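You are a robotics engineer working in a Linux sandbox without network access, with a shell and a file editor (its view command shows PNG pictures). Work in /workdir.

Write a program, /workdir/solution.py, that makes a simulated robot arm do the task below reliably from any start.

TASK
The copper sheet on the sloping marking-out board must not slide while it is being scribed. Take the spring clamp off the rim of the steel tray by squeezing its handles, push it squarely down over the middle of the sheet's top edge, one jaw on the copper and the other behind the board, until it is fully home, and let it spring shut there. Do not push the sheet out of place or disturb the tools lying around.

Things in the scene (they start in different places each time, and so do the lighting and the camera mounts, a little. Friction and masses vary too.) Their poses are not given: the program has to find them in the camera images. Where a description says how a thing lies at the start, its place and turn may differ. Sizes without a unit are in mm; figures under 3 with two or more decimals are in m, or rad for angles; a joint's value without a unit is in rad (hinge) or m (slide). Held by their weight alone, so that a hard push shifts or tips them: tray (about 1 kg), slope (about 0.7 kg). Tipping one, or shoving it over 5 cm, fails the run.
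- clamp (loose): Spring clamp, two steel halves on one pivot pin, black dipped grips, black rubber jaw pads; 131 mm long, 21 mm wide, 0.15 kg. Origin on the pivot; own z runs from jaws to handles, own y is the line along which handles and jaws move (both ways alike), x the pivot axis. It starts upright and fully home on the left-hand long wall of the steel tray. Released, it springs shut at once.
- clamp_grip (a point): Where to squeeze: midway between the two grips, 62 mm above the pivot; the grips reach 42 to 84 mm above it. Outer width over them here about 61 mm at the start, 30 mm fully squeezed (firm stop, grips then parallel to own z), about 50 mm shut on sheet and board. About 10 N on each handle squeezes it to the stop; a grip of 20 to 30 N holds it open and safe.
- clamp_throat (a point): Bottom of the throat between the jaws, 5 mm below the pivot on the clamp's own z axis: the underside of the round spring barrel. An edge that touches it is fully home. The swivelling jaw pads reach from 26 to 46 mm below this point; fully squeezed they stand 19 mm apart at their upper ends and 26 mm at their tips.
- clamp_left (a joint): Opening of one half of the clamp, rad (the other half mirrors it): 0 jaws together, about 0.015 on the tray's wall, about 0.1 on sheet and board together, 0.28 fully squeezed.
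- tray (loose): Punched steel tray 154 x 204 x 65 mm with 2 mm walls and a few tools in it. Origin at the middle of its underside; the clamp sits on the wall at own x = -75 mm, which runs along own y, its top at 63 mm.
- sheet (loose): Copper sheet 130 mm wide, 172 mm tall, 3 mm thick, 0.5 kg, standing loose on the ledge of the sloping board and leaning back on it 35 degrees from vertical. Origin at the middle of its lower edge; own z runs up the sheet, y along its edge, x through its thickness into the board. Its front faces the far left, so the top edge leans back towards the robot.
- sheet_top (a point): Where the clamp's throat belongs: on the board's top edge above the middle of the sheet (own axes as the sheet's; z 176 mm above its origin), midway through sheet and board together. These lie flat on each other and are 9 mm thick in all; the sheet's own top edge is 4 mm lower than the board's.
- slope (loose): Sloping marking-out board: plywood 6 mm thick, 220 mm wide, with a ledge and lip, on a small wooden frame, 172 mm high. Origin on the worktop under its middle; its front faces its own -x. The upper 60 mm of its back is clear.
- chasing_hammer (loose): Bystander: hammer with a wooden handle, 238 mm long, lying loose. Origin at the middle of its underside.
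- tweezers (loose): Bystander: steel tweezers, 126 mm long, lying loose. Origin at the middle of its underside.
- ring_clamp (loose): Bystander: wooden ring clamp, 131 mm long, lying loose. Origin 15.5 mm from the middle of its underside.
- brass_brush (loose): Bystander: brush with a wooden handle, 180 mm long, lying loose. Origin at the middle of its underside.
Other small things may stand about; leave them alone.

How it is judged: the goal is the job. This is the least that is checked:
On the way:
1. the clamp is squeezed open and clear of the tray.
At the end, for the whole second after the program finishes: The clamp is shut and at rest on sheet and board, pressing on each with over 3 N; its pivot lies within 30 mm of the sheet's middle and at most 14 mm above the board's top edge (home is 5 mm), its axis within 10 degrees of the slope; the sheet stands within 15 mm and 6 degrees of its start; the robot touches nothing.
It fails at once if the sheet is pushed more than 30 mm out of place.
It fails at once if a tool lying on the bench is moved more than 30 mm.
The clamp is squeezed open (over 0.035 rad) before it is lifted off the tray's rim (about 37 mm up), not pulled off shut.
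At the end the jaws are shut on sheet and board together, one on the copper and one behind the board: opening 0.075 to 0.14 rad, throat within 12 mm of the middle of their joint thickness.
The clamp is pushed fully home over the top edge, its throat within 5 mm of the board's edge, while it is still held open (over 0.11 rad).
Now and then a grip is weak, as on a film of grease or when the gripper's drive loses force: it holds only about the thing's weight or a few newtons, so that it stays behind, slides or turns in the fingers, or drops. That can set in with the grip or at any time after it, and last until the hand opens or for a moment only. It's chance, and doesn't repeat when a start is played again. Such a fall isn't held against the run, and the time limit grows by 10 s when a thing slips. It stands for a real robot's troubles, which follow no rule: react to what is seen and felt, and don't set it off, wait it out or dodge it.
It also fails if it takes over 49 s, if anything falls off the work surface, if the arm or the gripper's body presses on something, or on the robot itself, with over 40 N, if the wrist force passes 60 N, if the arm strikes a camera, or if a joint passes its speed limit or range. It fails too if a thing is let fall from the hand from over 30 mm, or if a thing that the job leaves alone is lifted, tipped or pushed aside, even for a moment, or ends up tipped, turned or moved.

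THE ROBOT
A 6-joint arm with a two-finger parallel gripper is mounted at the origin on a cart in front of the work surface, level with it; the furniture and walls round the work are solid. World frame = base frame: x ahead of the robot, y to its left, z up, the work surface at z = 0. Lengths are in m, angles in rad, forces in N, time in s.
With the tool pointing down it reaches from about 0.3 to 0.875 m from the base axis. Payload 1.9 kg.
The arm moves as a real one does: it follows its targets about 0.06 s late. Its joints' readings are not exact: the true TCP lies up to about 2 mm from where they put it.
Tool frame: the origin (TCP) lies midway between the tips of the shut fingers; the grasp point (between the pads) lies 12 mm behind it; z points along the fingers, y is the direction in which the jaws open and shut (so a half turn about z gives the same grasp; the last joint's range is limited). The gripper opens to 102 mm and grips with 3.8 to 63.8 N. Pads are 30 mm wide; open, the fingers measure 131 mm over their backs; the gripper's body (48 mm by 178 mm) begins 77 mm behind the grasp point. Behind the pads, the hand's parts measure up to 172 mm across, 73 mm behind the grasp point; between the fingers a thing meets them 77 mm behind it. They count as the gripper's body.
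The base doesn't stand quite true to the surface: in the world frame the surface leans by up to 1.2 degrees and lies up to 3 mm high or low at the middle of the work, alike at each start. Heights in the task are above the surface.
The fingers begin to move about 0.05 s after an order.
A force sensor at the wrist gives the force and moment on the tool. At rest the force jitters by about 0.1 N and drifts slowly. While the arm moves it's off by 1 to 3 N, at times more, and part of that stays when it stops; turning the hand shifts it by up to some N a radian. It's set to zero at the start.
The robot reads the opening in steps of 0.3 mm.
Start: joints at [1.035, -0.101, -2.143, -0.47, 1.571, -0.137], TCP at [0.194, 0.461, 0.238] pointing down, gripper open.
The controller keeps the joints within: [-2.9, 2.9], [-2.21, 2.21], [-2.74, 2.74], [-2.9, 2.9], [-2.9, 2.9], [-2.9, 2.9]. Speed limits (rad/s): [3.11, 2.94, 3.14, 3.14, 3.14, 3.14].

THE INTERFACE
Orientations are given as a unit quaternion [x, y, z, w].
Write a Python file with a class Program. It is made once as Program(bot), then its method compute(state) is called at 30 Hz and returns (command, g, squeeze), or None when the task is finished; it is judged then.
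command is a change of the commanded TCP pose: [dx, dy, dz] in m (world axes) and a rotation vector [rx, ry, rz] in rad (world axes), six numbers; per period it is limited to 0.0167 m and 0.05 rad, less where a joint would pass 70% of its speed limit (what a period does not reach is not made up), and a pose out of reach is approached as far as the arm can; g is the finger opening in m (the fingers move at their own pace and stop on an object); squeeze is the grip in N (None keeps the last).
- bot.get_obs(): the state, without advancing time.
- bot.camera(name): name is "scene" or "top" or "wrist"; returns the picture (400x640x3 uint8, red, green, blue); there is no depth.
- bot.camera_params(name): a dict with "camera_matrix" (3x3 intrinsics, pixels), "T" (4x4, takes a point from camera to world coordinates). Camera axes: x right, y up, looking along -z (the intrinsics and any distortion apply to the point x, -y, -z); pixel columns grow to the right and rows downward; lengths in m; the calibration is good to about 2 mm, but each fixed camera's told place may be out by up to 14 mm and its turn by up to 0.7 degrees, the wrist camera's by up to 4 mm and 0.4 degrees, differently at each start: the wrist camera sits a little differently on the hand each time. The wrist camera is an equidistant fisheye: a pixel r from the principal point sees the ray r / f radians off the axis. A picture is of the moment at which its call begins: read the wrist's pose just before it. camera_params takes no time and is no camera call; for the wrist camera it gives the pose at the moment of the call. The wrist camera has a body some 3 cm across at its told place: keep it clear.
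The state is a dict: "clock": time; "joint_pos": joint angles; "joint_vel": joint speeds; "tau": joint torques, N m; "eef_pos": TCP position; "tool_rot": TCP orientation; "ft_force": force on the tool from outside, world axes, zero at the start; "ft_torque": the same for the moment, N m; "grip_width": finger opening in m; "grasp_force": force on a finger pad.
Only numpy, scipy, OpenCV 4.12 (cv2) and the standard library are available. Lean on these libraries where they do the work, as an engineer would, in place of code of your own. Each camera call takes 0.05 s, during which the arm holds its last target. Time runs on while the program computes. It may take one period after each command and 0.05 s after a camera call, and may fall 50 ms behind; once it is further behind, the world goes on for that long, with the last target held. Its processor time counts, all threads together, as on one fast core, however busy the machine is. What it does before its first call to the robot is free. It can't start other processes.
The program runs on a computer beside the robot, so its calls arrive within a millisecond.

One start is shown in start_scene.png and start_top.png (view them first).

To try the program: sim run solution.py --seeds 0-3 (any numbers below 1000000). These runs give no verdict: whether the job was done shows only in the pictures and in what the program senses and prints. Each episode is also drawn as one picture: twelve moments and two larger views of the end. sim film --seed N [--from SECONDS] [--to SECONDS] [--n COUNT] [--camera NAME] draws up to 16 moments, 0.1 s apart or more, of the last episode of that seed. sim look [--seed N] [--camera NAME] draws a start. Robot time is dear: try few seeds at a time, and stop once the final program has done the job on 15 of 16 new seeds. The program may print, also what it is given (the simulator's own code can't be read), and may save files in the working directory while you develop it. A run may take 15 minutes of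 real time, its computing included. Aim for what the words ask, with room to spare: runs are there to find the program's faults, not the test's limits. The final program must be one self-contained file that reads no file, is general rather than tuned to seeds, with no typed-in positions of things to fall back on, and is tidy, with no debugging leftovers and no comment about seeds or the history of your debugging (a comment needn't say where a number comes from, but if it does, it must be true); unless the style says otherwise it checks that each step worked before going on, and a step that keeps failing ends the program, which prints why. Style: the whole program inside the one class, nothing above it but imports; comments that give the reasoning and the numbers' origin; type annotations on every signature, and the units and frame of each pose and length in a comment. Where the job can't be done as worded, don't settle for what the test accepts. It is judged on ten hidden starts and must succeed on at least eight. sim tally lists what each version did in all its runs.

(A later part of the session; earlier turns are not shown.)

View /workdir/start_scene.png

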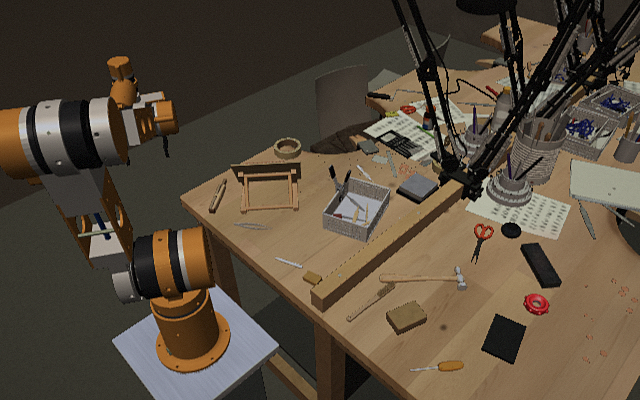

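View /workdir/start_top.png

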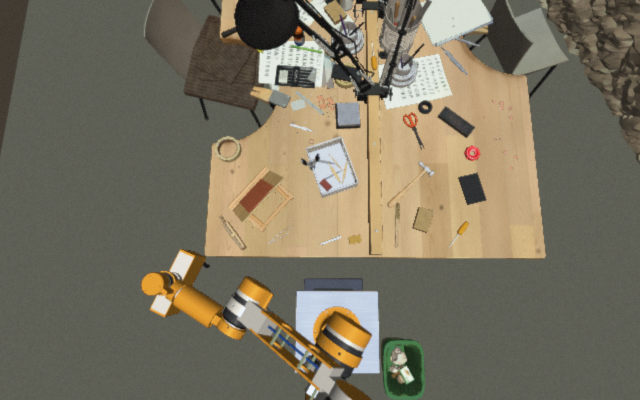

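```bash
cd /workdir && wc solution.py && sed -n 1,330p solution.py
```

```bash
cd /workdir && sed -n 331,620p solution.py
```

```bash
cd /workdir && sed -n '621,$p' solution.py; sim tally
```

```text
  990  7796 60528 solution.py
from itertools import product
from typing import Any, Generator, NamedTuple, Optional

import cv2
import numpy as np
from scipy.ndimage import gaussian_filter, map_coordinates
from scipy.optimize import least_squares
from scipy.spatial.transform import Rotation


class Program:
    """Moves the spring clamp from the tray's rim onto the sheet and board.

    The top camera gives rough places. The wrist camera measures sheet and clamp by fitting
    their outlines, and its own mount along with them. The clamp is then squeezed, carried,
    pushed home by feel and let shut, and the result is measured. After a slip the clamp is
    sought again, laid flat in the clear if its handles cannot be reached, and taken anew.

    Lengths are in m, angles in rad, forces in N, times in s. A pose is a 4x4 matrix from a
    thing's own frame to the world frame, unless a comment names another frame. The frames:
      sheet  the task's sheet_top: x into the board, y along the edge, z up the sheet
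      bench  on the surface under sheet_top: x behind the board, y along the edge, z up
      rim    middle of the top of the tray's left wall: x along it, y out of the tray, z up
      clamp  on the pivot: x its axis, y the way the handles move, z from jaws to handles
      tool   at the TCP: y the way the fingers move, z along them; the camera is on the +x side
    """

    class Failed(Exception):
        """The job cannot be finished; the text says why."""

    class Retry(Exception):
        """A step went wrong and the clamp has to be found and taken again."""

    class View(NamedTuple):
        """A wrist picture as log ratios of its colours, which the lighting barely changes."""
        red: np.ndarray  # high on copper
        grey: np.ndarray  # high on steel and rubber, low on wood
        dark: np.ndarray  # high on the black grips
        K: np.ndarray  # intrinsics, pixels
        camera: np.ndarray  # told pose of the camera
        fingers: list  # world corners of each finger

    Steps = Generator[np.ndarray, None, Any]  # yields one pose change per control period

    # From the task sheet.
    RATE = 30  # Hz
    SQUEEZE = 30.0  # "20 to 30 N holds it open and safe"
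    LEAN = np.radians(35)  # of the sheet, from vertical
    BOARD_HEIGHT, RIM_HEIGHT = 0.172, 0.063  # above the bench
    THROAT = 0.005  # below the pivot, clamp frame
    SHUT, ON_BOARD, SQUEEZED = 0.015, 0.1, 0.28  # opening of one half of the clamp
    TIP = (0.015, 0.084)  # outer corner of a squeezed grip, clamp frame (y, z)
    JOINT_RANGE = np.array([2.9, 2.21, 2.74, 2.9, 2.9, 2.9])
    # Measured in wrist pictures: the pads are 33 mm long, so this is their middle (tool -z).
    PAD = 0.0165
    # The shut grips' tips are 73 mm apart. The fingers open 4 mm wider on each side where the
    # board's corner may be near, and 9 mm for a lying clamp, whose pose is less sure.
    SNUG, WIDE = 0.081, 0.091
    # Where the push starts (sheet +z): the jaws reach 46 mm past the throat, and the clamp
    # can slide 28 mm in the pads before it is lost.
    STANDOFF = 0.075
    # Above the bench: the carried pivot (jaws 20 mm over the board), and the TCP before a grasp.
    CARRY_HEIGHT, HOVER_HEIGHT = 0.245, 0.195
    BODY_ROW = 280  # the hand's body fills the wrist picture from about this row down
    FLIP = np.diag([1.0, -1.0, -1.0, 1.0])  # turns a z-up frame into a tool pointing down at it

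    def __init__(self, bot: Any) -> None:
        self.bot = bot
        self.state: dict = {}
        self.opening = 0.102  # ordered finger opening
        self.mount = np.eye(4)  # true wrist camera in the frame of the told one
        self.goal = self.sent = np.eye(4)  # tool pose wanted, and the sum of all commands
        self.sheet = self.bench = self.rim = np.eye(4)
        self.on_rim = np.eye(4)  # the clamp as it was first found
        self.solids = np.empty((0, 3))  # world points for the hand to avoid
        self.spots = np.empty((0, 2))  # world x, y of bare patches of bench
        self.fixtures = np.empty((0, 2))  # world x, y along the edges of what is fixed to the bench
        self.held: Optional[np.ndarray] = None  # clamp in the tool frame while it is gripped
        self.last_known = np.zeros(3)  # world place at which the clamp was last seen or felt
        self.steps = self.job()

    def compute(self, state: dict) -> Optional[tuple]:
        self.state = state
        try:
            return next(self.steps), self.opening, self.SQUEEZE
        except StopIteration:
            return None
        except self.Failed as why:
            print(f"Stopped at {state['clock']:.1f} s: {why}")
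            return None

    # ------------------------------------------------------------------ the job

    def job(self) -> Steps:
        self.goal = self.sent = self.tool()
        self.survey()
        yield from self.measure_sheet()
        clamp = yield from self.find_on_rim()
        for _ in range(5):
            try:
                if clamp is None:
                    clamp = yield from self.recover()
                clamp = yield from self.transfer(clamp)
                if self.is_home(clamp):
                    return
            except self.Retry as why:
                print(f"At {self.state['clock']:.1f} s: {why}")
                clamp = None
        raise self.Failed("the clamp is still not home after five tries")

    def transfer(self, clamp: np.ndarray) -> Steps:
        """Takes the clamp from its pose to the board; returns the pose it is then seen in."""
        cost, route = self.plan_transfer(clamp)
        if np.isinf(cost):
            raise self.Failed("the arm cannot take the clamp and reach the board with it")
        hover, _, grasp, lifted, standoff, seat, _ = route
        self.opening = opening = self.SNUG if self.is_standing(clamp) else self.WIDE
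        yield from self.move(hover)
        yield from self.approach(grasp)
        if not (yield from self.squeeze(clamp)):
            yield from self.move_fingers(opening)
            yield from self.move(hover, speed=0.2)
            raise self.Retry("the handles were not squeezed to their stop")
        # The grips hold by friction alone, so the clamp is carried gently.
        yield from self.move(lifted, speed=0.3)
        yield from self.check_grip("while it was lifted")
        yield from self.move(standoff, speed=0.3, about=self.held)
        yield from self.settle()
        yield from self.check_grip("on the way to the board")
        unloaded = yield from self.push_home(seat)
        yield from self.release(unloaded)
        return (yield from self.find_on_board())

    def squeeze(self, clamp: np.ndarray) -> Steps:
        """Squeezes the handles, without dragging on what the clamp sits on; True if they reach their stop.

        The grips' tips swing 7 mm up clamp z as they close, so the hand goes with them, and
        it yields to any force that is left, which also centres it on the clamp.
        """
        start, give = self.goal, np.zeros(3)  # give: world shift from yielding
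        unloaded = yield from self.hold(0.1)
        for _ in range(45):  # the closing takes 30 to 35 periods
            self.opening = max(self.opening - 0.002, 0.015)
            give += self.yield_to(self.state["ft_force"] - unloaded)
            # The arm lags, so aim for where the tips will be 6 mm of closing from now.
            rise = self.tip_height(self.state["grip_width"] - 0.006) - self.tip_height(self.WIDE)
            yield self.step(self.translated(start, give + rise * clamp[:3, 2]))
            if self.is_squeezed() and self.state["grasp_force"] > 0.8 * self.SQUEEZE:
                self.opening = 0.015  # well inside the handles, so that losing them shows in the width
                self.held = np.linalg.inv(self.translated(self.goal, -give)) @ clamp
                return True
        return False

    def push_home(self, seat: np.ndarray) -> Steps:
        """Slides the open clamp down the sheet until its throat meets the board's edge.

        seat is the tool pose at which that is expected. Returns the world force reading from
        before the contact. In a slippery grip no contact is felt, as the clamp gives way in
        the fingers; 8 mm of overtravel seats it all the same.
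        """
        up = self.sheet[:3, 2]
        unloaded = yield from self.hold(0.1)
        gap = self.STANDOFF  # ordered height of the throat over the edge, sheet z
        while gap > -0.008:
            # The arm is stiff (some 5 N/mm), so it slows down where contact grows likely.
            gap -= np.interp(gap, [0.003, 0.01, 0.03, 0.05], [0.01, 0.025, 0.03, 0.05]) / self.RATE
            yield self.step(self.translated(seat, gap * up))
            yield from self.check_grip("while it was pushed on")
            # 5 N is clear of the sensor's error and too little to shift the slope.
            if np.linalg.norm(self.state["ft_force"] - unloaded) < 5:
                continue
            gap = max(gap, (self.state["eef_pos"] - seat[:3, 3]) @ up - 0.001)
            self.goal = self.translated(seat, gap * up)
            if np.linalg.norm((yield from self.hold(0.2)) - unloaded) < 2.5:
                continue  # only a jolt in the reading
            if gap > 0.03:  # too early for the throat, however far the clamp has slid
                yield from self.move(self.translated(seat, self.STANDOFF * up), speed=0.1)
                raise self.Failed("a jaw met the board's edge instead of passing it")
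            break
        return unloaded

    def release(self, unloaded: np.ndarray) -> Steps:
        """Lets the jaws shut, keeping 4 N on the throat against the world reading unloaded.

        The grips' tips swing back down as they part. A hand that stood still would draw the
        clamp 5 mm off the edge, so it follows them until the jaws are shut (tips 59 mm apart).
        """
        start, give, up = self.goal, np.zeros(3), self.sheet[:3, 2]  # give: world shift
        self.held, self.opening = None, 0.028
        while self.opening < 0.066:
            self.opening += 0.0012
            if self.state["grasp_force"] > 2:
                give += self.yield_to(self.state["ft_force"] - unloaded - 4 * up)
            sink = self.TIP[1] - self.tip_height(min(self.state["grip_width"] + 0.003, 0.059))
            yield self.step(self.translated(start, give - sink * up))
        yield from self.move_fingers(self.SNUG)

    def is_home(self, clamp: np.ndarray) -> bool:
        """Judges the clamp's pose by about half of each tolerance on the task sheet."""
        local = np.linalg.inv(self.sheet) @ clamp  # sheet frame
        across, along, gap = local[:3, 3] - [0, 0, self.THROAT]
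        skew = np.degrees(np.arccos(min(local[2, 2], 1)))
        print(f"At {self.state['clock']:.1f} s the clamp is {1000 * gap:.1f} mm off the edge, "
              f"{1000 * along:.1f} mm from the middle, {1000 * across:.1f} mm across "
              f"and {skew:.1f} degrees askew")
        return gap < 0.004 and abs(along) < 0.015 and abs(across) < 0.006 and skew < 6

    def tip_height(self, width: float) -> float:
        """Clamp z of the grips' tips between fingers width apart: they circle the pivot."""
        return np.sqrt(np.hypot(*self.TIP) ** 2 - (np.clip(width, 0.030, 0.073) / 2) ** 2)

    def is_standing(self, clamp: np.ndarray) -> bool:
        return clamp[:3, 2] @ self.bench[:3, 2] > 0.7

    def is_squeezed(self) -> bool:
        """Squeezed handles are 30 mm wide; empty fingers close further, weak ones less."""
        return 0.024 < self.state["grip_width"] < 0.034

    def feels_something(self) -> bool:
        return self.state["grasp_force"] > 0.3

    def check_grip(self, when: str) -> Steps:
        """Asks for a retry unless the handles are, or the fingers get them back, at the stop."""
        if not self.is_squeezed():
            yield from self.hold(0.4)  # a full stroke of the fingers
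        if not self.is_squeezed():
            raise self.Retry(f"the clamp {'sprang shut' if self.feels_something() else 'slipped out'} {when}")

    # ------------------------------------------------------------------ after a slip

    def recover(self) -> Steps:
        """Frees the hand and returns a pose of the clamp from which it can be transferred."""
        # The jaws reach 51 mm past the pivot. The grips' tips are 59 mm apart with the jaws
        # shut on the board, and 73 mm with the jaws shut on nothing.
        astride = np.linalg.norm(self.last_known - self.sheet[:3, 3]) < 0.055
        if self.held is not None and self.feels_something():
            if not astride or self.state["grip_width"] > 0.065:
                yield from self.lay_down_hanging()
                astride = False
            yield from self.move_fingers(self.SNUG)
        self.held, self.opening = None, self.SNUG
        if astride:
            try:
                return (yield from self.find_on_board())
            except self.Retry as why:
                print(f"At {self.state['clock']:.1f} s: {why}")
        clamp = yield from self.find_anywhere()
        if self.is_in_frame(clamp) or np.isinf(self.plan_transfer(clamp)[0]):
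            yield from self.move_into_the_clear(clamp)
            raise self.Retry("the clamp was moved into the clear")
        return clamp

    def is_in_frame(self, clamp: np.ndarray) -> bool:
        """Whether a fallen clamp reaches under the board or across its frame."""
        x, y, z = self.apply(np.linalg.inv(self.bench) @ clamp, self.skeleton()).T
        return z.min() < 0.03 and np.any((np.abs(x + 0.03) < 0.075) & (np.abs(y) < 0.11))

    def move_into_the_clear(self, clamp: np.ndarray) -> Steps:
        """Picks a fallen clamp up by its body and lays it flat on a bare patch of bench."""
        back, _, up = self.bench[:3, :3].T
        if (clamp[:3, 0] + clamp[:3, 1]) @ up < 0:
            clamp = clamp @ self.offset(rz=np.pi)  # the same clamp, with +x or +y uppermost
        on_edge = clamp[:3, 1] @ up > clamp[:3, 0] @ up  # one handle over the other
        opening = 0.04 if on_edge else 0.05  # 10 mm or more to spare on each side of the body
        shifts = [np.zeros(3)]  # world, from where it lies, before it is lifted
        if self.is_in_frame(clamp):
            # It is drawn out lengthwise. On edge it may straddle the rear rail, so it stays low until
            # past that (bench x = 0.05); lying flat it is raised and only has to pass the board's edge.
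            rise, past = (0.004, 0.05) if on_edge else (0.03, 0.01)
            axis = (clamp[:3, 2] - (clamp[:3, 2] @ up) * up) * np.sign(clamp[:3, 2] @ back)
            inside = past - self.apply(np.linalg.inv(self.bench) @ clamp, self.skeleton())[:, 0].min()
            shifts = [rise * up, rise * up + np.clip(inside / max(axis @ back, 0.1), 0, 0.09) * axis]
        cost, route = self.plan_pick_up(clamp, on_edge, shifts[-1], opening)
        if np.isinf(cost):
            raise self.Failed("the clamp has fallen where the hand cannot get at it")
        hover, _, grasp, lifted, over_spot, put = route
        self.opening = opening
        yield from self.move(hover)
        yield from self.approach(grasp)
        yield from self.move_fingers(0)
        for shift in shifts:
            yield from self.move(self.translated(grasp, shift), speed=0.12, guard=7)
        if not (yield from self.move(lifted, speed=0.3, guard=10)):
            raise self.Failed("the fallen clamp is caught on something")
        for pose in (over_spot, self.translated(put, 0.02 * up)):
            if self.state["grip_width"] < 0.01:  # the body is at least 16 mm wide
                raise self.Retry("the fallen clamp is not in the hand")
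            self.last_known = self.goal[:3, 3]
            yield from self.move(pose, speed=0.3, guard=10)
        yield from self.lower(put)
        self.last_known = put[:3, 3]
        if on_edge:  # the hand draws aside the way it leans, or the lower finger would prop the clamp up
            self.opening = opening
            aside = put[:3, 1] * -np.sign(put[:3, 1] @ up)
            yield from self.move(self.translated(self.goal, 0.04 * (aside - (aside @ up) * up) + 0.004 * up), speed=0.15)
        else:
            yield from self.move_fingers(opening)
        yield from self.move(self.goal @ self.offset(z=-0.05), speed=0.2)

    def lay_down_hanging(self) -> Steps:
        """Lays down a clamp that hangs shut in a weak grip, so that it can be gripped afresh.

        Its jaws are put on the bench and the hand swings down about them, while the handles
        turn in the fingers, until the fingertips are just over the bench.
        """
        rest, up = self.resting_places()[0], self.bench[:3, 2]
        jaws = self.apply(rest, np.array([-0.0105, 0, -0.051]))  # world place for the jaws' tips
        length = 0.051 + self.tip_height(self.WIDE)  # from there to the grips' tips, 28 mm inside the pads

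        def hand(sense: int, radius: float, angle: float) -> np.ndarray:
            """The tool pose that holds the grips' tips at a radius and an angle from upright."""
            tips = jaws + radius * (np.cos(angle) * up + np.sin(angle) * rest[:3, 2])
            return self.downward(tips - 0.028 * up, sense * rest[:3, 2])

        costs = {sense: self.choose([[hand(sense, length, 0), hand(sense, length, 1.3)]], [0], self.WIDE)[0]
                 for sense in (-1, 1)}
        sense = min(costs, key=costs.get)
        if np.isinf(costs[sense]):
            raise self.Failed("there is nowhere to lay the shut clamp down")
        self.opening = 0.06  # should the drive come back, the grip stays light enough to turn in
        clear = self.translated(self.goal, 0.03 * self.sheet[:3, 2])  # off the edge, if it was close
        for pose in (clear, hand(sense, 0.31, 0), hand(sense, length + 0.03, 0)):
            if not (yield from self.move(pose, speed=0.25, guard=7)):
                raise self.Failed("the shut clamp met something on its way to the bench")
            if not self.feels_something():
                return
        yield from self.lower(hand(sense, length, 0))
        radius = self.height(self.goal[:3, 3]) + 0.028  # longer if it has slid in the fingers
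        for angle in np.linspace(0, 1.3, 6)[1:]:
            if not (yield from self.move(hand(sense, radius, angle), speed=0.15, guard=15)):
```

```text
                raise self.Failed("the shut clamp met something while it was being laid down")
        self.last_known = rest[:3, 3]

    def resting_places(self) -> list:
        """Up to four poses, flat on a bare patch with x up, from which the clamp is best transferred."""
        rests, costs = [], []
        for spot, heading in product(self.spots, np.arange(8) * np.pi / 4):
            x, y, _ = self.apply(np.linalg.inv(self.bench), np.r_[spot, 0])
            # Half its 21 mm width above the bench; its middle is 14 mm up from the pivot.
            rest = (self.bench @ self.offset(x, y, 0.0105, rz=heading) @ self.offset(ry=-np.pi / 2)
                    @ self.offset(z=-0.014))
            rests.append(rest)
            costs.append(self.plan_transfer(rest)[0] + 3 * np.linalg.norm(spot - self.goal[:2, 3]))
        if not np.isfinite(costs).any():
            raise self.Failed("there is no bare patch of bench from which to take the clamp again")
        return [rests[i] for i in np.argsort(costs)[:4] if np.isfinite(costs[i])]

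    # ------------------------------------------------------------------ finding things

    def survey(self) -> None:
        """Rough poses of sheet and rim, and the bare patches of bench, from the top camera."""
        params = self.bot.camera_params("top")
        K, T = params["camera_matrix"], params["T"]
        log = np.log(cv2.GaussianBlur(self.bot.camera("top"), (0, 0), 0.8).astype(np.float32) + 4)
        v, u = np.indices(log.shape[:2])
        rays = np.dstack([(u - K[0, 2]) / K[0, 0], (K[1, 2] - v) / K[1, 1], -np.ones(u.shape)]) @ T[:3, :3].T
        rays = rays[..., :2] / rays[..., 2:]  # world x, y per metre of height
        ground = T[:2, 3] - T[2, 3] * rays  # world x, y of each pixel at z = 0
        distance = np.linalg.norm(ground, axis=2)
        reach = (ground[..., 0] > 0.3) & (distance < 0.875)
        # Most of what is in reach is bare wood, so the median there stands for the lighting.
        red, grey, bright = (channel - np.median(channel[reach]) for channel in
                             (log[..., 0] - log[..., 1], log[..., 2] - log[..., 0], log[..., 1]))
        square = np.ones((3, 3))

        def rectangle(mask: np.ndarray, height: float, size: tuple, name: str) -> tuple:
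            """World centre and long direction (x, y) of the patch nearest in size at world z = height."""
            mask = cv2.morphologyEx((mask & reach).astype(np.uint8), cv2.MORPH_OPEN, square)
            found = []
            for contour in cv2.findContours(mask, cv2.RETR_EXTERNAL, cv2.CHAIN_APPROX_NONE)[0]:
                points = T[:2, 3] + (height - T[2, 3]) * rays[contour[:, 0, 1], contour[:, 0, 0]]
                centre, sides, angle = cv2.minAreaRect(points.astype(np.float32))
                found.append((np.hypot(max(sides) - size[0], min(sides) - size[1]), centre,
                              np.radians(angle + 90 * (sides[0] < sides[1]))))
            if not found or min(found)[0] > 0.05:
                raise self.Failed(f"the top camera does not show the {name}")
            _, centre, angle = min(found)
            return np.array(centre), np.array([np.cos(angle), np.sin(angle)])

        # In trial pictures copper was some 0.4 redder than the wood, and seen about 65 mm deep
        # with its middle 50 mm in front of the top edge. The task has it face the far left.
        centre, edge = rectangle(red > 0.25, 0.1, (0.130, 0.065), "sheet")
        back = np.array([-edge[1], edge[0]])
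        back *= -np.sign(back.sum())
        self.sheet = (self.offset(*(centre + 0.05 * back), self.BOARD_HEIGHT, rz=np.arctan2(back[1], back[0]))
                      @ self.offset(ry=self.LEAN))
        centre, wall = rectangle((grey > 0.3) & (bright > -0.2), 0.03, (0.204, 0.154), "tray")
        wall *= np.sign(wall[0])
        self.rim = self.offset(*centre, self.RIM_HEIGHT, rz=np.arctan2(wall[1], wall[0])) @ self.offset(y=0.075)

        # Bare bench is wood-coloured and without edges; the colour edges catch the thin tweezers,
        # and marks of under 12 pixels are specks in the wood.
        busy = ((cv2.morphologyEx(bright, cv2.MORPH_GRADIENT, square) > 0.1) | (np.abs(grey) > 0.15)
                | (cv2.morphologyEx(grey, cv2.MORPH_GRADIENT, square) > 0.045))
        _, labels, stats, _ = cv2.connectedComponentsWithStats(busy.astype(np.uint8))
        pixel = T[2, 3] / K[0, 0]  # its size on the bench
        by_slope = np.linalg.norm(ground - self.sheet[:2, 3], axis=2)
        bare = (~busy | (stats[labels, cv2.CC_STAT_AREA] < 12)) & (by_slope > 0.11)  # the frame is wood too
        # Edges longer than any loose thing are fixtures, such as the beam across the bench.
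        span = pixel * np.maximum(stats[:, cv2.CC_STAT_WIDTH], stats[:, cv2.CC_STAT_HEIGHT])[labels]
        fixed = busy & (span > 0.35) & (np.abs(grey) < 0.3) & reach
        fixed &= (by_slope > 0.2) & (np.linalg.norm(ground - centre, axis=2) > 0.14)  # not slope or tray
        self.fixtures = 0.016 * np.unique(np.rint(ground[fixed] / 0.016), axis=0)
        room = cv2.distanceTransform(bare.astype(np.uint8), cv2.DIST_L2, 5) * pixel
        room *= reach & (distance > 0.4) & (distance < 0.78)
        while room.max() > 0.065 and len(self.spots) < 4:  # half the clamp's length
            self.spots = np.vstack([self.spots, ground[np.unravel_index(room.argmax(), room.shape)]])
            room *= np.linalg.norm(ground - self.spots[-1], axis=2) > 0.1

    def measure_sheet(self) -> Steps:
        """Measures the sheet and the wrist camera's mount, and corrects the survey by them.

        A quarter turn between two views shows how the camera is off sideways on the hand. A
        third, tilted as when the clamp is pushed on, shows how it is off along the fingers.
        """
        rough = self.sheet
        front, edge = -rough[:3, 0] * [1, 1, 0] / np.cos(self.LEAN), rough[:3, 1]  # world, level
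        views = [(yield from self.look_from(self.downward(rough[:3, 3] + [0, 0, 0.08] + 0.01 * front, front)))]
        # The survey may be 30 mm out (40 pixels); the tilt is good to the surface's lean.
        spread = (0.02, 0.02, 0.02, 0.02, 0.02, 0.05)
        sheet, share = self.fit(views, "red", self.copper(), rough, spread, (40, 20, 8, 3))
        if share < 0.6:
            raise self.Failed("the wrist camera does not show the sheet where the top camera did")
        side_on = self.downward(sheet[:3, 3] + [0, 0, 0.07] + 0.05 * front - 0.03 * edge, edge)
        views.append((yield from self.look_from(side_on)))
        tilted, = self.plan_board_views(sheet, [(-0.02, -0.015, -0.11)])
        views.append((yield from self.look_from(tilted)))
        self.sheet, share = self.fit(views, "red", self.copper(), sheet, spread, (12, 5, 3), calibrate=True)
        if share < 0.6:
            raise self.Failed("the views of the sheet do not agree")

        # The sheet stands on the bench, so it also gives the bench's height and lean.
        self.bench = self.sheet @ self.offset(ry=-self.LEAN) @ self.offset(z=-self.BOARD_HEIGHT)
        survey_error = (self.sheet - rough)[:2, 3]
        self.spots += survey_error
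        self.fixtures += survey_error
        self.rim = self.shifted(self.rim, np.r_[survey_error, 0, np.cross([0, 0, 1], self.bench[:3, 2])])
        self.rim = self.translated(self.rim, [0, 0, self.RIM_HEIGHT - self.height(self.rim[:3, 3])])

    def find_on_rim(self) -> Steps:
        """Returns the pose of the clamp standing on the tray's wall, or None if it is not seen."""
        clamp, grips = self.rim @ self.offset(z=self.THROAT), self.grips(self.SHUT)
        views = [(yield from self.look_from(clamp @ self.offset(x=-0.03, z=0.18) @ self.FLIP))]
        clamp = self.search(views[0], grips, clamp, (0.1, 0.03, 0))
        spread = (0.005, 0.005, 0.0007, 0.005, 0.005, 0.05)  # upright and at the rim's height
        clamp, _ = self.fit(views, "dark", grips, clamp, spread, (4, 3))
        self.opening = self.SNUG
        views.append((yield from self.look_from(self.above(clamp @ self.FLIP, self.HOVER_HEIGHT))))
        clamp, share = self.fit(views, "dark", grips, clamp, spread, (4, 3, 2))
        seen = share > 0.7
        if seen:  # the clamp shows the wall's line better than the survey did
            self.rim = clamp @ self.offset(x=(np.linalg.inv(clamp) @ self.rim)[0, 3], z=-self.THROAT)
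        # The fixtures' height is not measured: they count as being as high as the tray.
        fixtures = np.c_[self.fixtures, np.full(len(self.fixtures), self.RIM_HEIGHT)]
        self.solids = np.vstack([self.board_points(), self.frame_points(), *self.wall_points((0,)), fixtures])
        self.on_rim, self.last_known = clamp, clamp[:3, 3]
        return clamp if seen else None

    def find_on_board(self) -> Steps:
        """Backs the open hand off the clamp and returns its pose on the board, from two views."""
        yield from self.move(self.backed_off(self.goal), speed=0.2)
        views = []
        for pose in self.plan_board_views(self.sheet, [(0, 0, -0.13), (-0.05, 0, -0.13)]):
            views.append((yield from self.look_from(pose)))
        sheet, share = self.fit(views, "red", self.copper(), self.sheet, [0.002] * 3 + [0.005] * 3, (6, 3))
        if share > 0.4 and np.linalg.norm((sheet - self.sheet)[:3, 3]) > 0.003:  # it has been nudged
            self.sheet = sheet
        home = self.sheet @ self.offset(z=self.THROAT, rz=np.pi / 2)
        clamp = self.search(views[1], self.grips(self.ON_BOARD), home, (0.04, 0.002, 0.006))
        clamp, share = self.fit_whole(views, self.ON_BOARD, clamp, (0.02, 0.002, 0.02, 0.03, 0.2, 0.03))
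        if share < 0.55:
            self.last_known = self.apply(self.bench, np.array([0.05, 0, 0]))  # where it would fall
            raise self.Retry("the clamp is not seen shut on the board")
        self.last_known = clamp[:3, 3]
        return clamp

    def find_anywhere(self) -> Steps:
        """Returns the pose of the shut clamp, however it lies, within 0.16 m of its last known place."""
        back, edge, up = self.bench[:3, :3].T
        centre = self.last_known - self.height(self.last_known) * up  # world, on the bench
        # Three views from above, two of them from further back to see under the board.
        routes = [[self.downward(centre + 0.26 * up + behind * back - ahead * sense * edge, sense * edge)
                   for behind, ahead in ((-0.02, 0.06), (0.04, 0.12), (0.09, 0.06))] for sense in (-1, 1)]
        yield from self.move(self.above(self.goal, self.CARRY_HEIGHT), speed=0.3)
        views = []
        for pose in self.choose(routes, [0, 0], self.opening)[1]:
            views.append((yield from self.look_from(pose)))
        # A clamp that stayed behind is still on the rim, drawn up by less than 40 mm.
        stayed = self.search(views[0], self.grips(self.SHUT), self.on_rim @ self.offset(z=0.018), (0.01, 0.002, 0.018))
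        fits = [self.fit_whole(views, self.SHUT, guess, [0.005] * 3 + [0.1] * 3)
                for guess in (stayed, *self.carve(views, centre))]
        shares = [share for _, share in fits]
        if max(shares, default=0) < 0.55:  # the frame or the other handle may hide a good part of it
            self.last_known = centre + 0.1 * back  # look further from the board next time
            raise self.Retry("the clamp is not seen near where it was lost")
        clamp = fits[np.argmax(shares)][0]
        self.last_known = clamp[:3, 3]
        return clamp

    def fit_whole(self, views: list, angle: float, guess: np.ndarray, spread: Any) -> tuple:
        """Like fit, for grips and jaws together: the grips alone are too short to show a slant.

        The jaws' steel stands out from wood and copper by being grey rather than dark.
        """
        blended = [view._replace(dark=view.dark + view.grey) for view in views]
        return self.fit(blended, "dark", self.grips(angle) + self.jaws(angle), guess, spread, (8, 5, 3, 2))

    # ------------------------------------------------------------------ shapes

    @staticmethod
    def box(xs: tuple, ys: tuple, zs: tuple) -> np.ndarray:
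        """The corners of a box. Its end at zs[1] (the odd corners) is left out of outlines."""
        return np.array(list(product(xs, ys, zs)))

    def copper(self) -> list:
        """The sheet in its own frame, down to above the ledge's lip, which hides its foot."""
        return [self.box((-0.0045, -0.0015), (-0.065, 0.065), (-0.004, -0.15))]

    def grips(self, angle: float) -> list:
        """The grips at an opening, clamp frame. Their rounded section was fitted to wrist
        pictures as 20 by 4.7 mm. Their tips glint, so those are the ends left out."""
        return [self.apply(self.offset(rx=side * (angle - self.SQUEEZED)),
                           self.box((-0.010, 0.010), (side * 0.0083, side * 0.013), (0.042, 0.084)))
                for side in (-1, 1)]

    def jaws(self, angle: float) -> list:
        """The jaws' steel arms at an opening, clamp frame, as measured in wrist pictures."""
        return [self.apply(self.offset(rx=side * angle),
                           self.box((-0.0085, 0.0085), (side * 0.009, side * 0.0115), (-0.045, -0.008)))
                for side in (-1, 1)]

    def skeleton(self) -> np.ndarray:
        """Points inside the shut clamp, clamp frame: 16 in the black grips, then 10 in the steel."""
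        black = [self.apply(self.offset(rx=side * (self.SHUT - self.SQUEEZED)), np.array([x, side * 0.0107, z]))
                 for side, x, z in product((-1, 1), (-0.006, 0.006), (0.046, 0.056, 0.068, 0.08))]
        steel = [(0, side * y, z) for side in (-1, 1) for y, z in
                 ((0.017, 0.03), (0.01, 0.012), (0.008, -0.005), (0.009, -0.025), (0.005, -0.045))]
        return np.vstack([black, steel])

    def board_points(self) -> np.ndarray:
        """World points all over the board, taken as centred on the sheet."""
        return self.apply(self.sheet, np.array(list(product([0.002], np.linspace(-0.11, 0.11, 17), np.linspace(0, -0.18, 8)))))

    def frame_points(self) -> np.ndarray:
        """World points on the rear rail and the two struts of the slope, as measured in wrist pictures."""
        bars = [np.linspace((0.033, -0.1, 0.02), (0.033, 0.1, 0.02), 15),  # bench frame
                *(np.linspace((0.033, y, 0.02), (-0.045, y, 0.09), 8) for y in (-0.075, 0.075))]
        return self.apply(self.bench, np.vstack(bars))

    def wall_points(self, depths: tuple) -> np.ndarray:
        """For each of the tray's four walls, world points along it at the given depths below the rim."""
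        corners = np.array([(-0.1, 0, 0), (0.1, 0, 0), (0.1, -0.15, 0), (-0.1, -0.15, 0)])  # rim frame
        tops = np.linspace(corners, np.roll(corners, 1, axis=0), 16, axis=1)
        return self.apply(self.rim, np.hstack([tops - [0, 0, depth] for depth in depths]))

    # ------------------------------------------------------------------ wrist camera

    def look_from(self, pose: np.ndarray) -> Steps:
        """Moves the tool to a pose and returns the View from there."""
        yield from self.move(pose)
        yield from self.hold(0.2)
        params, half = self.bot.camera_params("wrist"), self.state["grip_width"] / 2
        fingers = [self.apply(self.tool(), self.box((-0.015, 0.015), (side * half, side * (half + 0.015)), (0, -0.078)))
                   for side in (-1, 1)]
        r, g, b = cv2.split(self.bot.camera("wrist").astype(np.float32))
        # The added counts keep the noise in near-black pixels from blowing up the ratios.
        ratios = (r + 4) / (g + 4), (b + 4) / (r + 4), 1 / (np.maximum(r, g) + 15)
        return self.View(*(cv2.GaussianBlur(np.log(ratio), (0, 0), 0.6) for ratio in ratios),
                         params["camera_matrix"], params["T"], fingers)

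    def project(self, view: View, seen: np.ndarray, points: np.ndarray) -> np.ndarray:
        """Fisheye pixels of a thing's points (own frame); seen is its pose in the camera frame."""
        x, y, z = np.moveaxis(self.apply(seen, points), -1, 0)
        radius = np.maximum(np.hypot(x, y), 1e-9)
        scale = view.K[0, 0] * np.arctan2(radius, -z) / radius
        return np.stack([view.K[0, 2] + scale * x, view.K[1, 2] - scale * y], -1)

    @staticmethod
    def sample(image: np.ndarray, pixels: np.ndarray) -> np.ndarray:
        return map_coordinates(image, [pixels[..., 1], pixels[..., 0]], order=1, mode="nearest")

    def outline(self, view: View, seen: np.ndarray, boxes: list) -> tuple:
        """Points on the boxes' silhouettes (own frame) and their outward normals in the picture."""
        points, normals = [np.empty((0, 3))], [np.empty((0, 2))]
        for corners in boxes:
            local = self.apply(seen, corners)
            flat = (local[:, :2] / local[:, 2:] * [-1, 1]).astype(np.float32)
            hull = cv2.convexHull(flat, returnPoints=False).ravel()
            for i, j in zip(hull, np.roll(hull, -1)):
                length = view.K[0, 0] * np.linalg.norm(flat[j] - flat[i])  # pixels, roughly
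                if length < 8 or (i % 2 and j % 2):
                    continue
                margin, side = min(0.2, 8 / length), corners[j] - corners[i]  # corners are rounded
                edge = corners[i] + np.linspace(margin, 1 - margin, min(int(length / 3), 24))[:, None] * side
                along = self.project(view, seen, edge + 0.01 * side) - self.project(view, seen, edge)
                points.append(edge)
                normals.append(along[:, ::-1] * [1, -1] / np.linalg.norm(along, axis=1, keepdims=True))
        return np.vstack(points), np.vstack(normals)

    def edges(self, image: np.ndarray, pixels: np.ndarray, normals: np.ndarray, reach: int) -> tuple:
        """Place and size of the steepest drop of the image within reach pixels along each normal."""
        t = np.arange(-reach - 1, reach + 1.01, 0.25)
        lines = pixels[:, None] + t[None, :, None] * normals[:, None]
        along = (normals[:, ::-1] * [1, -1])[:, None]
        profile = np.mean([self.sample(image, lines + k * along) for k in (-1, 0, 1)], axis=0)
        drop = profile[:, :-8] - profile[:, 8:]  # over two pixels
        peak = drop.max(1)
        near = np.abs(np.arange(drop.shape[1]) - drop.argmax(1)[:, None]) <= 8
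        weight = np.clip(drop - peak[:, None] / 2, 0, None) * near + 1e-12
        return pixels + normals * (weight @ t[4:-4] / weight.sum(1))[:, None], peak

    def fit(self, views: list, channel: str, boxes: list, guess: np.ndarray, spread: Any, reaches: tuple,
            calibrate: bool = False) -> tuple:
        """Fits a pose so that the boxes' outline lies on the edges of one channel of the views.

        spread is how far guess may be out (own frame: three lengths, three angles), and reaches
        is how many pixels to look for edges in each round. With calibrate the mount is fitted
        too, within about the task's 4 mm and 0.4 degrees. Returns the pose and the share of the
        outline that lies within 1.5 pixels of an edge.
        """
```

```text
        spread = np.r_[spread, [0.003] * 3 + [0.005] * 3] if calibrate else np.array(spread)

        def seen(view: Program.View, x: np.ndarray) -> np.ndarray:
            mount = self.offset(*x[6:]) if calibrate else self.mount
            return np.linalg.inv(view.camera @ mount) @ guess @ self.offset(*x[:6])

        def misfit(x: np.ndarray, matches: list) -> np.ndarray:
            gaps = [((self.project(view, seen(view, x), points) - found) * normals).sum(1)
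                    for view, points, normals, found in matches]
            return np.r_[np.concatenate(gaps) / 0.5, x / spread]  # edges are good to half a pixel

        x = np.zeros(len(spread))
        for reach in reaches:
            matches, total = [], 0
            for view in views:
                points, normals = self.outline(view, seen(view, x), boxes)
                pixels = self.project(view, seen(view, x), points)
                found, contrast = self.edges(getattr(view, channel), pixels, normals, reach)
                shown = (pixels[:, 1] > 3) & (pixels[:, 1] < self.BODY_ROW)
                good = shown & (contrast > 0.12)
                matches.append((view, points[good], normals[good], found[good]))
                total += shown.sum()
            result = least_squares(misfit, x, args=(matches,), loss="soft_l1", x_scale=spread, ftol=1e-3, max_nfev=8)
            x = result.x
        if calibrate:
            self.mount = self.offset(*x[6:])
        return guess @ self.offset(*x[:6]), np.sum(np.abs(result.fun[:-len(x)]) < 3) / max(total, 30)

    def search(self, view: View, boxes: list, guess: np.ndarray, extent: tuple) -> np.ndarray:
        """The pose within extent of guess (own x, y, z) whose outline is darkest inside against outside."""
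        seen = np.linalg.inv(view.camera @ self.mount) @ guess
        points, normals = self.outline(view, seen, boxes)
        shifts = np.array(list(product(*(np.arange(-half, half + 0.001, 0.002) for half in extent))))
        pixels = self.project(view, seen, points + shifts[:, None])
        contrast = self.sample(view.dark, pixels - 2.5 * normals) - self.sample(view.dark, pixels + 2.5 * normals)
        # Clipped, so that one very dark thing cannot outvote the shape.
        return guess @ self.offset(*shifts[np.clip(contrast, -0.5, 0.5).mean(1).argmax()])

    def carve(self, views: list, centre: np.ndarray) -> Generator[np.ndarray, None, None]:
        """Yields the likeliest flat, on-edge and standing poses of the shut clamp about a world point.

        Each cell of a grid is rated for looking black, and for standing out as steel does, in all the
        views. Poses with a grip in each of two black cells are then bred to fill rated cells.
        """
        cell, size = 0.004, np.array([81, 81, 48])  # as high as a clamp that is nearly off the rim
        corner = centre - [0.16, 0.16, 0]
        cells = corner + cell * np.moveaxis(np.indices(size), 0, -1)  # world
        ratings = []
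        for view in views:
            grey, dark = view.grey[:self.BODY_ROW], view.dark[:self.BODY_ROW]
            # Only patches narrower than 35 pixels count, which leaves out floor and furniture. The
            # levels are from trial pictures; the last factor tells rubber from shaded wood.
            black, steel = (cv2.morphologyEx(image, cv2.MORPH_TOPHAT, np.ones((35, 35))) for image in (dark, dark + grey))
            black = np.clip((black - 0.3) / 0.5, 0, 1) * np.clip((grey - np.percentile(grey, 20)) / 0.15, 0, 1)
            steel = np.clip((steel - 0.12) / 0.2, 0, 1)
            # Dilated, as a grip seen edge-on is hardly wider than a cell.
            rating = cv2.dilate(np.dstack([black, steel]).astype(np.float32), np.ones((3, 3)))
            # A rating of 2 means no opinion: outside the picture, where the board hides things,
            # and on the fingers and the tray's walls, which look black too.
            seen = np.linalg.inv(view.camera @ self.mount)
            for surface in (self.board_points(), *view.fingers, *self.wall_points((0, self.RIM_HEIGHT))):
                hull = cv2.convexHull(np.rint(self.project(view, seen, surface)).astype(np.int32))
                cv2.polylines(cv2.fillConvexPoly(rating, hull, (2, 2)), [hull], True, (2, 2), 9)
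            pixels = self.project(view, seen, cells).astype(np.float32)
            ratings.append(cv2.remap(rating, pixels.reshape(size[0], -1, 2), None, cv2.INTER_NEAREST,
                                     borderValue=(2, 2)).reshape(*size, 2))
        worst, second = np.sort(ratings, axis=0)[:2]
        volume = gaussian_filter(np.sqrt(worst * second) * (second < 2), (0.6, 0.6, 0.6, 0))
        skeleton = self.skeleton()
        layer = (np.arange(len(skeleton)) >= 16).astype(int)
        rng = np.random.default_rng(0)

        def score(turns: Rotation, places: np.ndarray) -> np.ndarray:
            points = skeleton @ turns.as_matrix().transpose(0, 2, 1) + places[:, None]
            index = np.rint((points - corner) / cell).astype(int)
            inside = np.all((index >= 0) & (index < size), axis=2)
            filled = volume[(*np.moveaxis(index * inside[..., None], -1, 0), layer)] * inside
            # Some part of it is within 30 mm of the bench, unless it stands on the rim.
            lowest, upright = self.height(points).min(1), turns.apply([0, 0, 1])[:, 2] > 0.9
            return filled.mean(1) * (lowest > 0) * (lowest < np.where(upright, self.RIM_HEIGHT, 0.03))

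        weight = volume[..., 0].astype(float).ravel() ** 3 + 1e-12
        a, b = cells.reshape(-1, 3)[rng.choice(len(weight), (2, 300000), p=weight / weight.sum())]
        # The grips' middles are 54 mm apart and 58 mm up from the pivot.
        pairs = np.flatnonzero(np.abs(np.linalg.norm(a - b, axis=1) - 0.054) < 0.008)[:30000]
        y = (a - b)[pairs]
        x = np.cross(y, rng.normal(size=y.shape))
        axes = np.stack([x, y, np.cross(x, y)], axis=2)
        axes /= np.linalg.norm(axes, axis=1, keepdims=True)
        uppermost = np.abs(axes[:, 2]).argmax(1)
        for axis in range(3):
            chosen = (uppermost == axis) & (axes[:, 2, 2] > -0.6)  # it does not stand on its handles
            if not chosen.any():
                continue
            turns = Rotation.from_matrix(axes[chosen])
            places = (a + b)[pairs[chosen]] / 2 - turns.apply([0, 0, 0.058])
            for scale in (1, 1, 0.7, 0.5, 0.3, 0.2):
                parents = np.argsort(-score(turns, places))[:100].repeat(30)
                jitter = scale * rng.normal(size=(len(parents), 6)) * [0.003, 0.003, 0.003, 0.08, 0.08, 0.15]
                jitter[::30] = 0
                turns, places = turns[parents] * Rotation.from_rotvec(jitter[:, 3:]), places[parents] + jitter[:, :3]
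            best = score(turns, places).argmax()
            yield self.pose(turns[best].as_matrix(), places[best])

    # ------------------------------------------------------------------ planning

    def plan_transfer(self, clamp: np.ndarray) -> tuple:
        """The cost and tool poses of the best way from a clamp pose to the board.

        The hand is in line with the clamp where it can be. It is pitched about the fingers'
        closing line to pass a near corner of the board, to spare the elbow when the board is
        close to the base, or to reach a clamp that lies flat.
        """
        up = self.bench[:3, 2]
        standing, flat = self.is_standing(clamp), abs(clamp[:3, 0] @ up) > 0.85
        out = clamp[:3, 2] if standing else up  # world direction in which it comes free
        lift = out * max(self.CARRY_HEIGHT - self.height(clamp[:3, 3]), 0.02) / (out @ up)
        rise = clamp[:3, 2] * (self.TIP[1] - self.tip_height(self.WIDE))  # of the hand as it squeezes
        pitches = (0, -0.2, 0.2, -0.4, 0.4, -0.6, 0.6) if standing else (-0.8, 0.8, -1.0, 1.0)
        routes, penalties = [], []
        for pitch, flip in product(pitches, (0, np.pi)):
            # The grips' tips stay 5 mm inside the pads' rear end, leaving the most room to slide.
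            grasp = (clamp @ self.offset(z=self.tip_height(self.WIDE) - 0.0115, rz=flip) @ self.offset(ry=pitch)
                     @ self.FLIP @ self.offset(z=self.PAD))
            if flat:  # the fingertips stay 4 mm above the bench and grip with the pads' corners
                tips = self.apply(grasp, self.box((-0.015, 0.015), (-0.055, 0.055), (0, 0)))
                grasp = self.translated(grasp, np.clip(0.004 - self.height(tips).min(), 0, 0.018) * up)
            hover = self.backed_off(grasp) if standing else self.above(grasp, self.HOVER_HEIGHT)
            squeezed = self.translated(grasp, rise)
            for turn in (np.pi / 2, -np.pi / 2):  # either jaw may go on the copper
                seat = self.sheet @ self.offset(z=self.THROAT, rz=turn) @ np.linalg.inv(clamp) @ squeezed
                routes.append([hover, (hover + grasp) / 2, grasp, self.translated(squeezed, lift),
                               self.translated(seat, self.STANDOFF * self.sheet[:3, 2]), seat, self.backed_off(seat)])
                penalties.append(abs(pitch))
        # A standing clamp is tried even if a finger seems to brush the board: the descent is guarded.
        return self.choose(routes, penalties, *((self.SNUG, -0.008) if standing else (self.WIDE,)))

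    def plan_pick_up(self, clamp: np.ndarray, on_edge: bool, drawn: np.ndarray, opening: float) -> tuple:
        """The cost and tool poses of the best way to carry a fallen clamp by its body to a resting place.

        The clamp lies with +y (on edge) or +x uppermost and is first shifted by drawn (world).
        """
        top = self.offset(rz=np.pi / 2 * on_edge) @ self.offset(ry=np.pi / 2)  # z out of its upper side
        places = self.resting_places()
        if on_edge:
            # A finger would be under it if it were laid flat. So it is put down rolled well past
            # its tipping angle (about 20 degrees), jaws and lower handle on the bench, and settles.
            places = [place @ self.offset(x=0.015, ry=0.17) @ self.offset(rz=np.pi / 2 + roll)
                      for place, roll in product(places, (-0.55, 0.55))]
        routes, penalties = [], []
        for along, tilt, flip in product((0, -0.02, -0.035), (0, -0.25, 0.25, -0.5, 0.5), (0, np.pi)):
            # At the pivot or nearer the jaws, with the fingertips 4 mm past its axis.
            hold = (self.offset(z=along) @ top @ self.offset(ry=tilt) @ self.offset(rz=flip)
                    @ self.FLIP @ self.offset(z=0.004))  # clamp frame
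            grasp = clamp @ hold
            hover, lifted = self.backed_off(grasp), self.above(self.translated(grasp, drawn), self.CARRY_HEIGHT)
            for place, turn in product(places, (0, np.pi)):
                put = place @ self.offset(rz=turn) @ hold
                if max(grasp[2, 2], put[2, 2]) < -0.6:  # the hand comes from above both times
                    routes.append([hover, (hover + grasp) / 2, grasp, lifted, self.above(put, self.CARRY_HEIGHT), put])
                    penalties.append(0.5 * abs(tilt) - 10 * along)
        return self.choose(routes, penalties, opening, 0)

    def plan_board_views(self, sheet: np.ndarray, places: list) -> np.ndarray:
        """Tool poses looking down the sheet, at places (x, y, z) in the frame of a tool on its edge.

        A board close to the base is viewed from nearer the vertical, which spares the elbow.
        """
        options = list(product((0, 0.1, 0.2, 0.3), (np.pi / 2, -np.pi / 2)))
        routes = [[sheet @ self.offset(ry=-ease) @ self.offset(rz=turn) @ self.FLIP @ self.offset(*place)
                   for place in places] for ease, turn in options]
        return self.choose(routes, [ease for ease, _ in options], self.opening)[1]

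    def choose(self, routes: list, penalties: Any, opening: float, least_room: float = 0.002) -> tuple:
        """The cost of the cheapest of several lists of tool poses (infinite if none is safe), and that list."""
        if not routes:
            return np.inf, None
        routes = np.array(routes)
        joints, wrist = self.joints(routes)
        changes = np.abs(np.diff(joints, axis=1, prepend=np.tile(self.state["joint_pos"], (len(routes), 1, 1))))
        slack = (self.JOINT_RANGE - np.abs(joints)).min((1, 2))
        # Nearly half a turn of the last joint could be taken the wrong way round.
        usable = (slack > 0.02) & (changes.max((1, 2)) < 2.6)
        room = np.full(len(routes), -1.0)
        room[usable] = self.clearance(routes[usable], wrist[usable], opening).min(1)
        # Short of 15 mm of room (the sheet was seen up to 12 mm off the board's middle) or 0.1 rad
        # of slack, safety soon outweighs the rest.
        costs = (np.array(penalties) + 0.1 * changes.sum((1, 2)) + 70 * np.maximum(0.015 - room, 0)
                 + 10 * np.maximum(0.1 - slack, 0))
        costs = np.where(usable & (room > least_room), costs, np.inf)
        return costs.min(), routes[costs.argmin()]

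    def clearance(self, poses: np.ndarray, wrist: np.ndarray, opening: float) -> np.ndarray:
        """Distance of the hand at each tool pose, and of its wrist (world points), from everything."""
        # Centres and half sizes in the tool frame, from the task sheet and the camera's told
        # place: the two fingers, the body, the camera.
        centres = np.array([(0, -opening / 2 - 0.007, -0.039), (0, opening / 2 + 0.007, -0.039),
                            (0, 0, -0.13), (0.066, -0.017, -0.171)])
        halves = np.array([(0.015, 0.007, 0.039), (0.015, 0.007, 0.039), (0.024, 0.089, 0.052), (0.02, 0.02, 0.02)])
        turns, places = poses[..., :3, :3], poses[..., None, :3, 3]
        solids = (self.solids - places) @ turns  # tool frame
        room = (np.abs(solids[..., None, :] - centres) - halves).max(-1).min((-1, -2), initial=1)
        # The fingertips may come down to the bench; the rest must clear the tools lying on it.
        lowest = (self.height(places + centres @ turns.swapaxes(-1, -2))
                  - np.abs(self.bench[:3, 2] @ turns) @ halves.T - [-0.008, -0.008, 0.025, 0.025])
        # The wrist's joints count as balls of 70 mm radius. They also stay above the clutter
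        # and short of the lamps at the back of the bench.
        joints = np.linalg.norm(wrist[..., None, :] - self.solids, axis=-1).min((-1, -2), initial=1)
        return np.min([room, lowest.min(-1), joints - 0.07, self.height(wrist).min(-1) - 0.13,
                       0.8 - wrist[..., 0].max(-1)], axis=0)

    @staticmethod
    def joints(poses: np.ndarray) -> tuple:
        """Joint angles for tool poses, elbow up, and the world places of joints 4 and 5.

        The link lengths were fitted to logged joint angles and TCP poses. A pose out of reach
        is given an elbow angle outside the joint's range.
        """
        base, sideways, upper, fore, link, hand = 0.287, 0.0683, 0.3561, 0.3591, 0.2112, 0.24
        x, y, z, place = np.moveaxis(poses[..., :3, :], -1, 0)
        fifth = place - hand * z
        q1 = (np.arctan2(fifth[..., 1], fifth[..., 0])
              - np.arcsin(sideways / np.maximum(np.linalg.norm(fifth[..., :2], axis=-1), sideways)))
        out = np.stack([np.cos(q1), np.sin(q1), 0 * q1], -1)
        pitch = np.arctan2(-z[..., 2], (z * out).sum(-1))
        along = np.sin(pitch)[..., None] * out + np.cos(pitch)[..., None] * [0, 0, 1]
        fourth = fifth - link * along
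        reach, height = (fourth * out).sum(-1), fourth[..., 2] - base
        bend = (reach ** 2 + height ** 2 - upper ** 2 - fore ** 2) / (2 * upper * fore)
        q3 = -np.arccos(np.where(np.abs(bend) < 0.97, bend, -1))
        q2 = np.arctan2(reach, height) + np.arctan2(fore * np.sin(q3), upper + fore * np.cos(q3))
        q5 = np.arccos(np.clip(np.cross(z, out)[..., 2], -1, 1))
        q6 = -np.arctan2((y * along).sum(-1), (x * along).sum(-1))
        return np.stack([q1, q2, q3, pitch - q2 + q3, q5, q6], -1), np.stack([fourth, fifth], -2)

    # ------------------------------------------------------------------ moving

    def step(self, goal: np.ndarray) -> np.ndarray:
        """The command that makes goal the ordered tool pose. Notes where a held clamp is."""
        if self.held is not None and self.feels_something():
            self.last_known = (self.tool() @ self.held)[:3, 3]
        command = self.difference(goal, self.sent)
        self.goal = self.sent = goal
        return command

    def hold(self, seconds: float) -> Steps:
        """Stays put and returns the world force reading, averaged over the last 0.1 s."""
        forces = []
        for _ in range(round(seconds * self.RATE)):
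            yield self.step(self.goal)
            forces.append(self.state["ft_force"])
        return np.mean(forces[-3:], axis=0)

    def move(self, goal: np.ndarray, speed: float = 0.4, guard: float = np.inf,
             about: Optional[np.ndarray] = None) -> Steps:
        """Moves the tool smoothly to goal, with the frame about (tool frame) on a straight line.

        speed is the peak in m/s. Stops and returns False if the force changes by more than guard.
        """
        about = np.eye(4) if about is None else about
        start, back = self.goal @ about, np.linalg.inv(about)
        change = self.difference(goal @ about, start)
        if np.abs(change).max() < 1e-4:
            return True
        # Whatever exceeds the controller's limits is lost, so the move keeps under them: 1.3 of
        # 1.5 rad/s for the tool, 1.8 of 2.06 rad/s for a joint. The profile peaks at 1.5 times its mean.
        joints, _ = self.joints(np.array([self.shifted(start, t * change) @ back for t in np.linspace(0, 1, 9)]))
        if np.any(np.abs(joints) > self.JOINT_RANGE):
            raise self.Failed("a move would take a joint out of its range")
        seconds = 1.5 * max(np.linalg.norm(change[:3]) / speed, np.linalg.norm(change[3:]) / 1.3,
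                            8 * np.abs(np.diff(joints, axis=0)).max() / 1.8, 0.2)
        unloaded = self.state["ft_force"]
        for t in np.linspace(0, 1, int(seconds * self.RATE) + 2)[1:]:
            yield self.step(self.shifted(start, t * t * (3 - 2 * t) * change) @ back)
            if np.linalg.norm(self.state["ft_force"] - unloaded) > guard:
                yield self.step(self.tool())
                return False
        return True

    def settle(self) -> Steps:
        """Waits until the arm is within 1 mm of the ordered pose, and makes up for it if not."""
        yield from self.hold(0.1)
        for waited in range(24):
            if np.linalg.norm(self.state["eef_pos"] - self.goal[:3, 3]) < 0.001:
                return
            if waited == 15:  # the arm's own overshoot dies away within 0.6 s
                self.sent = self.tool()
            yield self.step(self.goal)

    def approach(self, grasp: np.ndarray) -> Steps:
        """Brings the open fingers round the clamp: slowly over the last 20 mm, so as not to
        overshoot, and slowly all the way down among the things on the bench."""
        start = self.goal
        way = (start - grasp)[:3, 3]  # world
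        slow = max(0.02, 0.07 - self.height(grasp[:3, 3]))
        for pose, speed in ((self.translated(grasp, slow * way / np.linalg.norm(way)), 0.2), (grasp, 0.06)):
            if not (yield from self.move(pose, speed=speed, guard=7)):
                yield from self.move(start, speed=0.2)
                raise self.Retry("the fingers met something on the way to the clamp")
        yield from self.settle()

    def lower(self, pose: np.ndarray) -> Steps:
        """Creeps down to a tool pose, or until what the hand holds touches the bench."""
        yield from self.hold(0.25)  # the force reading is steadier from rest
        yield from self.move(pose, speed=0.04, guard=5)

    def move_fingers(self, opening: float) -> Steps:
        """Orders the fingers to an opening at 0.12 m/s, under half their own pace, and lets them catch up."""
        width = self.state["grip_width"]
        for self.opening in np.linspace(width, opening, int(abs(opening - width) / 0.004) + 2)[1:]:
            yield self.step(self.goal)
        yield from self.hold(0.1)

    @staticmethod
    def yield_to(force: np.ndarray) -> np.ndarray:
        """World shift for one period that eases a world force beyond the 1 N of sensor error.

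        At the arm's 5 N/mm this takes off a tenth of it a period, stable despite the arm's lag.
        """
        return 2e-5 * (force - np.clip(force, -1, 1))

    # ------------------------------------------------------------------ poses

    def tool(self) -> np.ndarray:
        return self.pose(Rotation.from_quat(self.state["tool_rot"]).as_matrix(), self.state["eef_pos"])

    @staticmethod
    def pose(rotation: np.ndarray, position: Any) -> np.ndarray:
        T = np.eye(4)
        T[:3, :3], T[:3, 3] = rotation, position
        return T

    def offset(self, x: float = 0, y: float = 0, z: float = 0,
               rx: float = 0, ry: float = 0, rz: float = 0) -> np.ndarray:
        """A shift and then a turn (rotation vector), in the frame of the pose that it follows."""
        return self.pose(cv2.Rodrigues(np.array([rx, ry, rz], float))[0], [x, y, z])

    def translated(self, T: np.ndarray, shift: Any) -> np.ndarray:
        """T moved by a world vector."""
        return self.pose(T[:3, :3], T[:3, 3] + shift)

    def shifted(self, T: np.ndarray, change: np.ndarray) -> np.ndarray:
        """T moved and turned on the spot by a world shift and rotation vector."""
        return self.pose(cv2.Rodrigues(change[3:])[0] @ T[:3, :3], T[:3, 3] + change[:3])

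    @staticmethod
    def difference(to: np.ndarray, start: np.ndarray) -> np.ndarray:
        """The world shift and rotation vector from one pose to another."""
        return np.r_[to[:3, 3] - start[:3, 3], Rotation.from_matrix(to[:3, :3] @ start[:3, :3].T).as_rotvec()]

    @staticmethod
    def apply(T: np.ndarray, points: np.ndarray) -> np.ndarray:
        return points @ T[:3, :3].T + T[:3, 3]

    def height(self, points: np.ndarray) -> Any:
        """Of world points, above the bench."""
        return (points - self.bench[:3, 3]) @ self.bench[:3, 2]

    def downward(self, position: np.ndarray, heading: np.ndarray) -> np.ndarray:
        """The tool pointing down at a world position, its camera side along a world heading."""
        return self.offset(*position, rz=np.arctan2(heading[1], heading[0])) @ self.FLIP

    def above(self, T: np.ndarray, height: float) -> np.ndarray:
        """T raised straight up until it is at least height above the bench."""
        return self.translated(T, max(height - self.height(T[:3, 3]), 0) * self.bench[:3, 2])

    def backed_off(self, grasp: np.ndarray) -> np.ndarray:
        """A tool pose drawn back along the fingers, by 60 mm or until it is above the board."""
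        climb = max(-grasp[:3, 2] @ self.bench[:3, 2], 0.3)
        return grasp @ self.offset(z=-max((self.HOVER_HEIGHT - self.height(grasp[:3, 3])) / climb, 0.06))
versions 1-13: 20 runs
version 14, dev.py: 1 runs, on seeds 9; peak wrist force 21 N, highest fall 121 mm, largest shift of a thing to be left alone 16 mm
version 15, dev.py: 1 runs, on seeds 10; peak wrist force 5 N, highest fall 0 mm, largest shift of a thing to be left alone 0 mm
version 16, dev.py: 1 runs, on seeds 12; peak wrist force 6 N, highest fall 0 mm, largest shift of a thing to be left alone 1 mm
version 17, dev.py: 1 runs, on seeds 13; peak wrist force 5 N, highest fall 0 mm, largest shift of a thing to be left alone 0 mm
version 18, dev.py: 1 runs, on seeds 10; peak wrist force 30 N, highest fall 0 mm, largest shift of a thing to be left alone 0 mm
version 19, dev.py: 1 runs, on seeds 14; peak wrist force 3 N, highest fall 128 mm, largest shift of a thing to be left alone 4 mm
version 20, dev.py: 1 runs, on seeds 15; peak wrist force 3 N, highest fall 104 mm, largest shift of a thing to be left alone 1 mm
version 21, dev.py: 1 runs, on seeds 10; peak wrist force 7 N, highest fall 3 mm, largest shift of a thing to be left alone 1 mm
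version 22, dev.py: 1 runs, on seeds 14; peak wrist force 11 N, highest fall 128 mm, largest shift of a thing to be left alone 42 mm
version 23, dev.py: 1 runs, on seeds 15; peak wrist force 10 N, highest fall 103 mm, largest shift of a thing to be left alone 1 mm
version 24, dev.py: 1 runs, on seeds 15; peak wrist force 42 N, highest fall 103 mm, largest shift of a thing to be left alone 1 mm
version 25, dev.py: 1 runs, on seeds 16; peak wrist force 3 N, highest fall 728 mm, largest shift of a thing to be left alone 922 mm
The program as it stands hasn't run.
```

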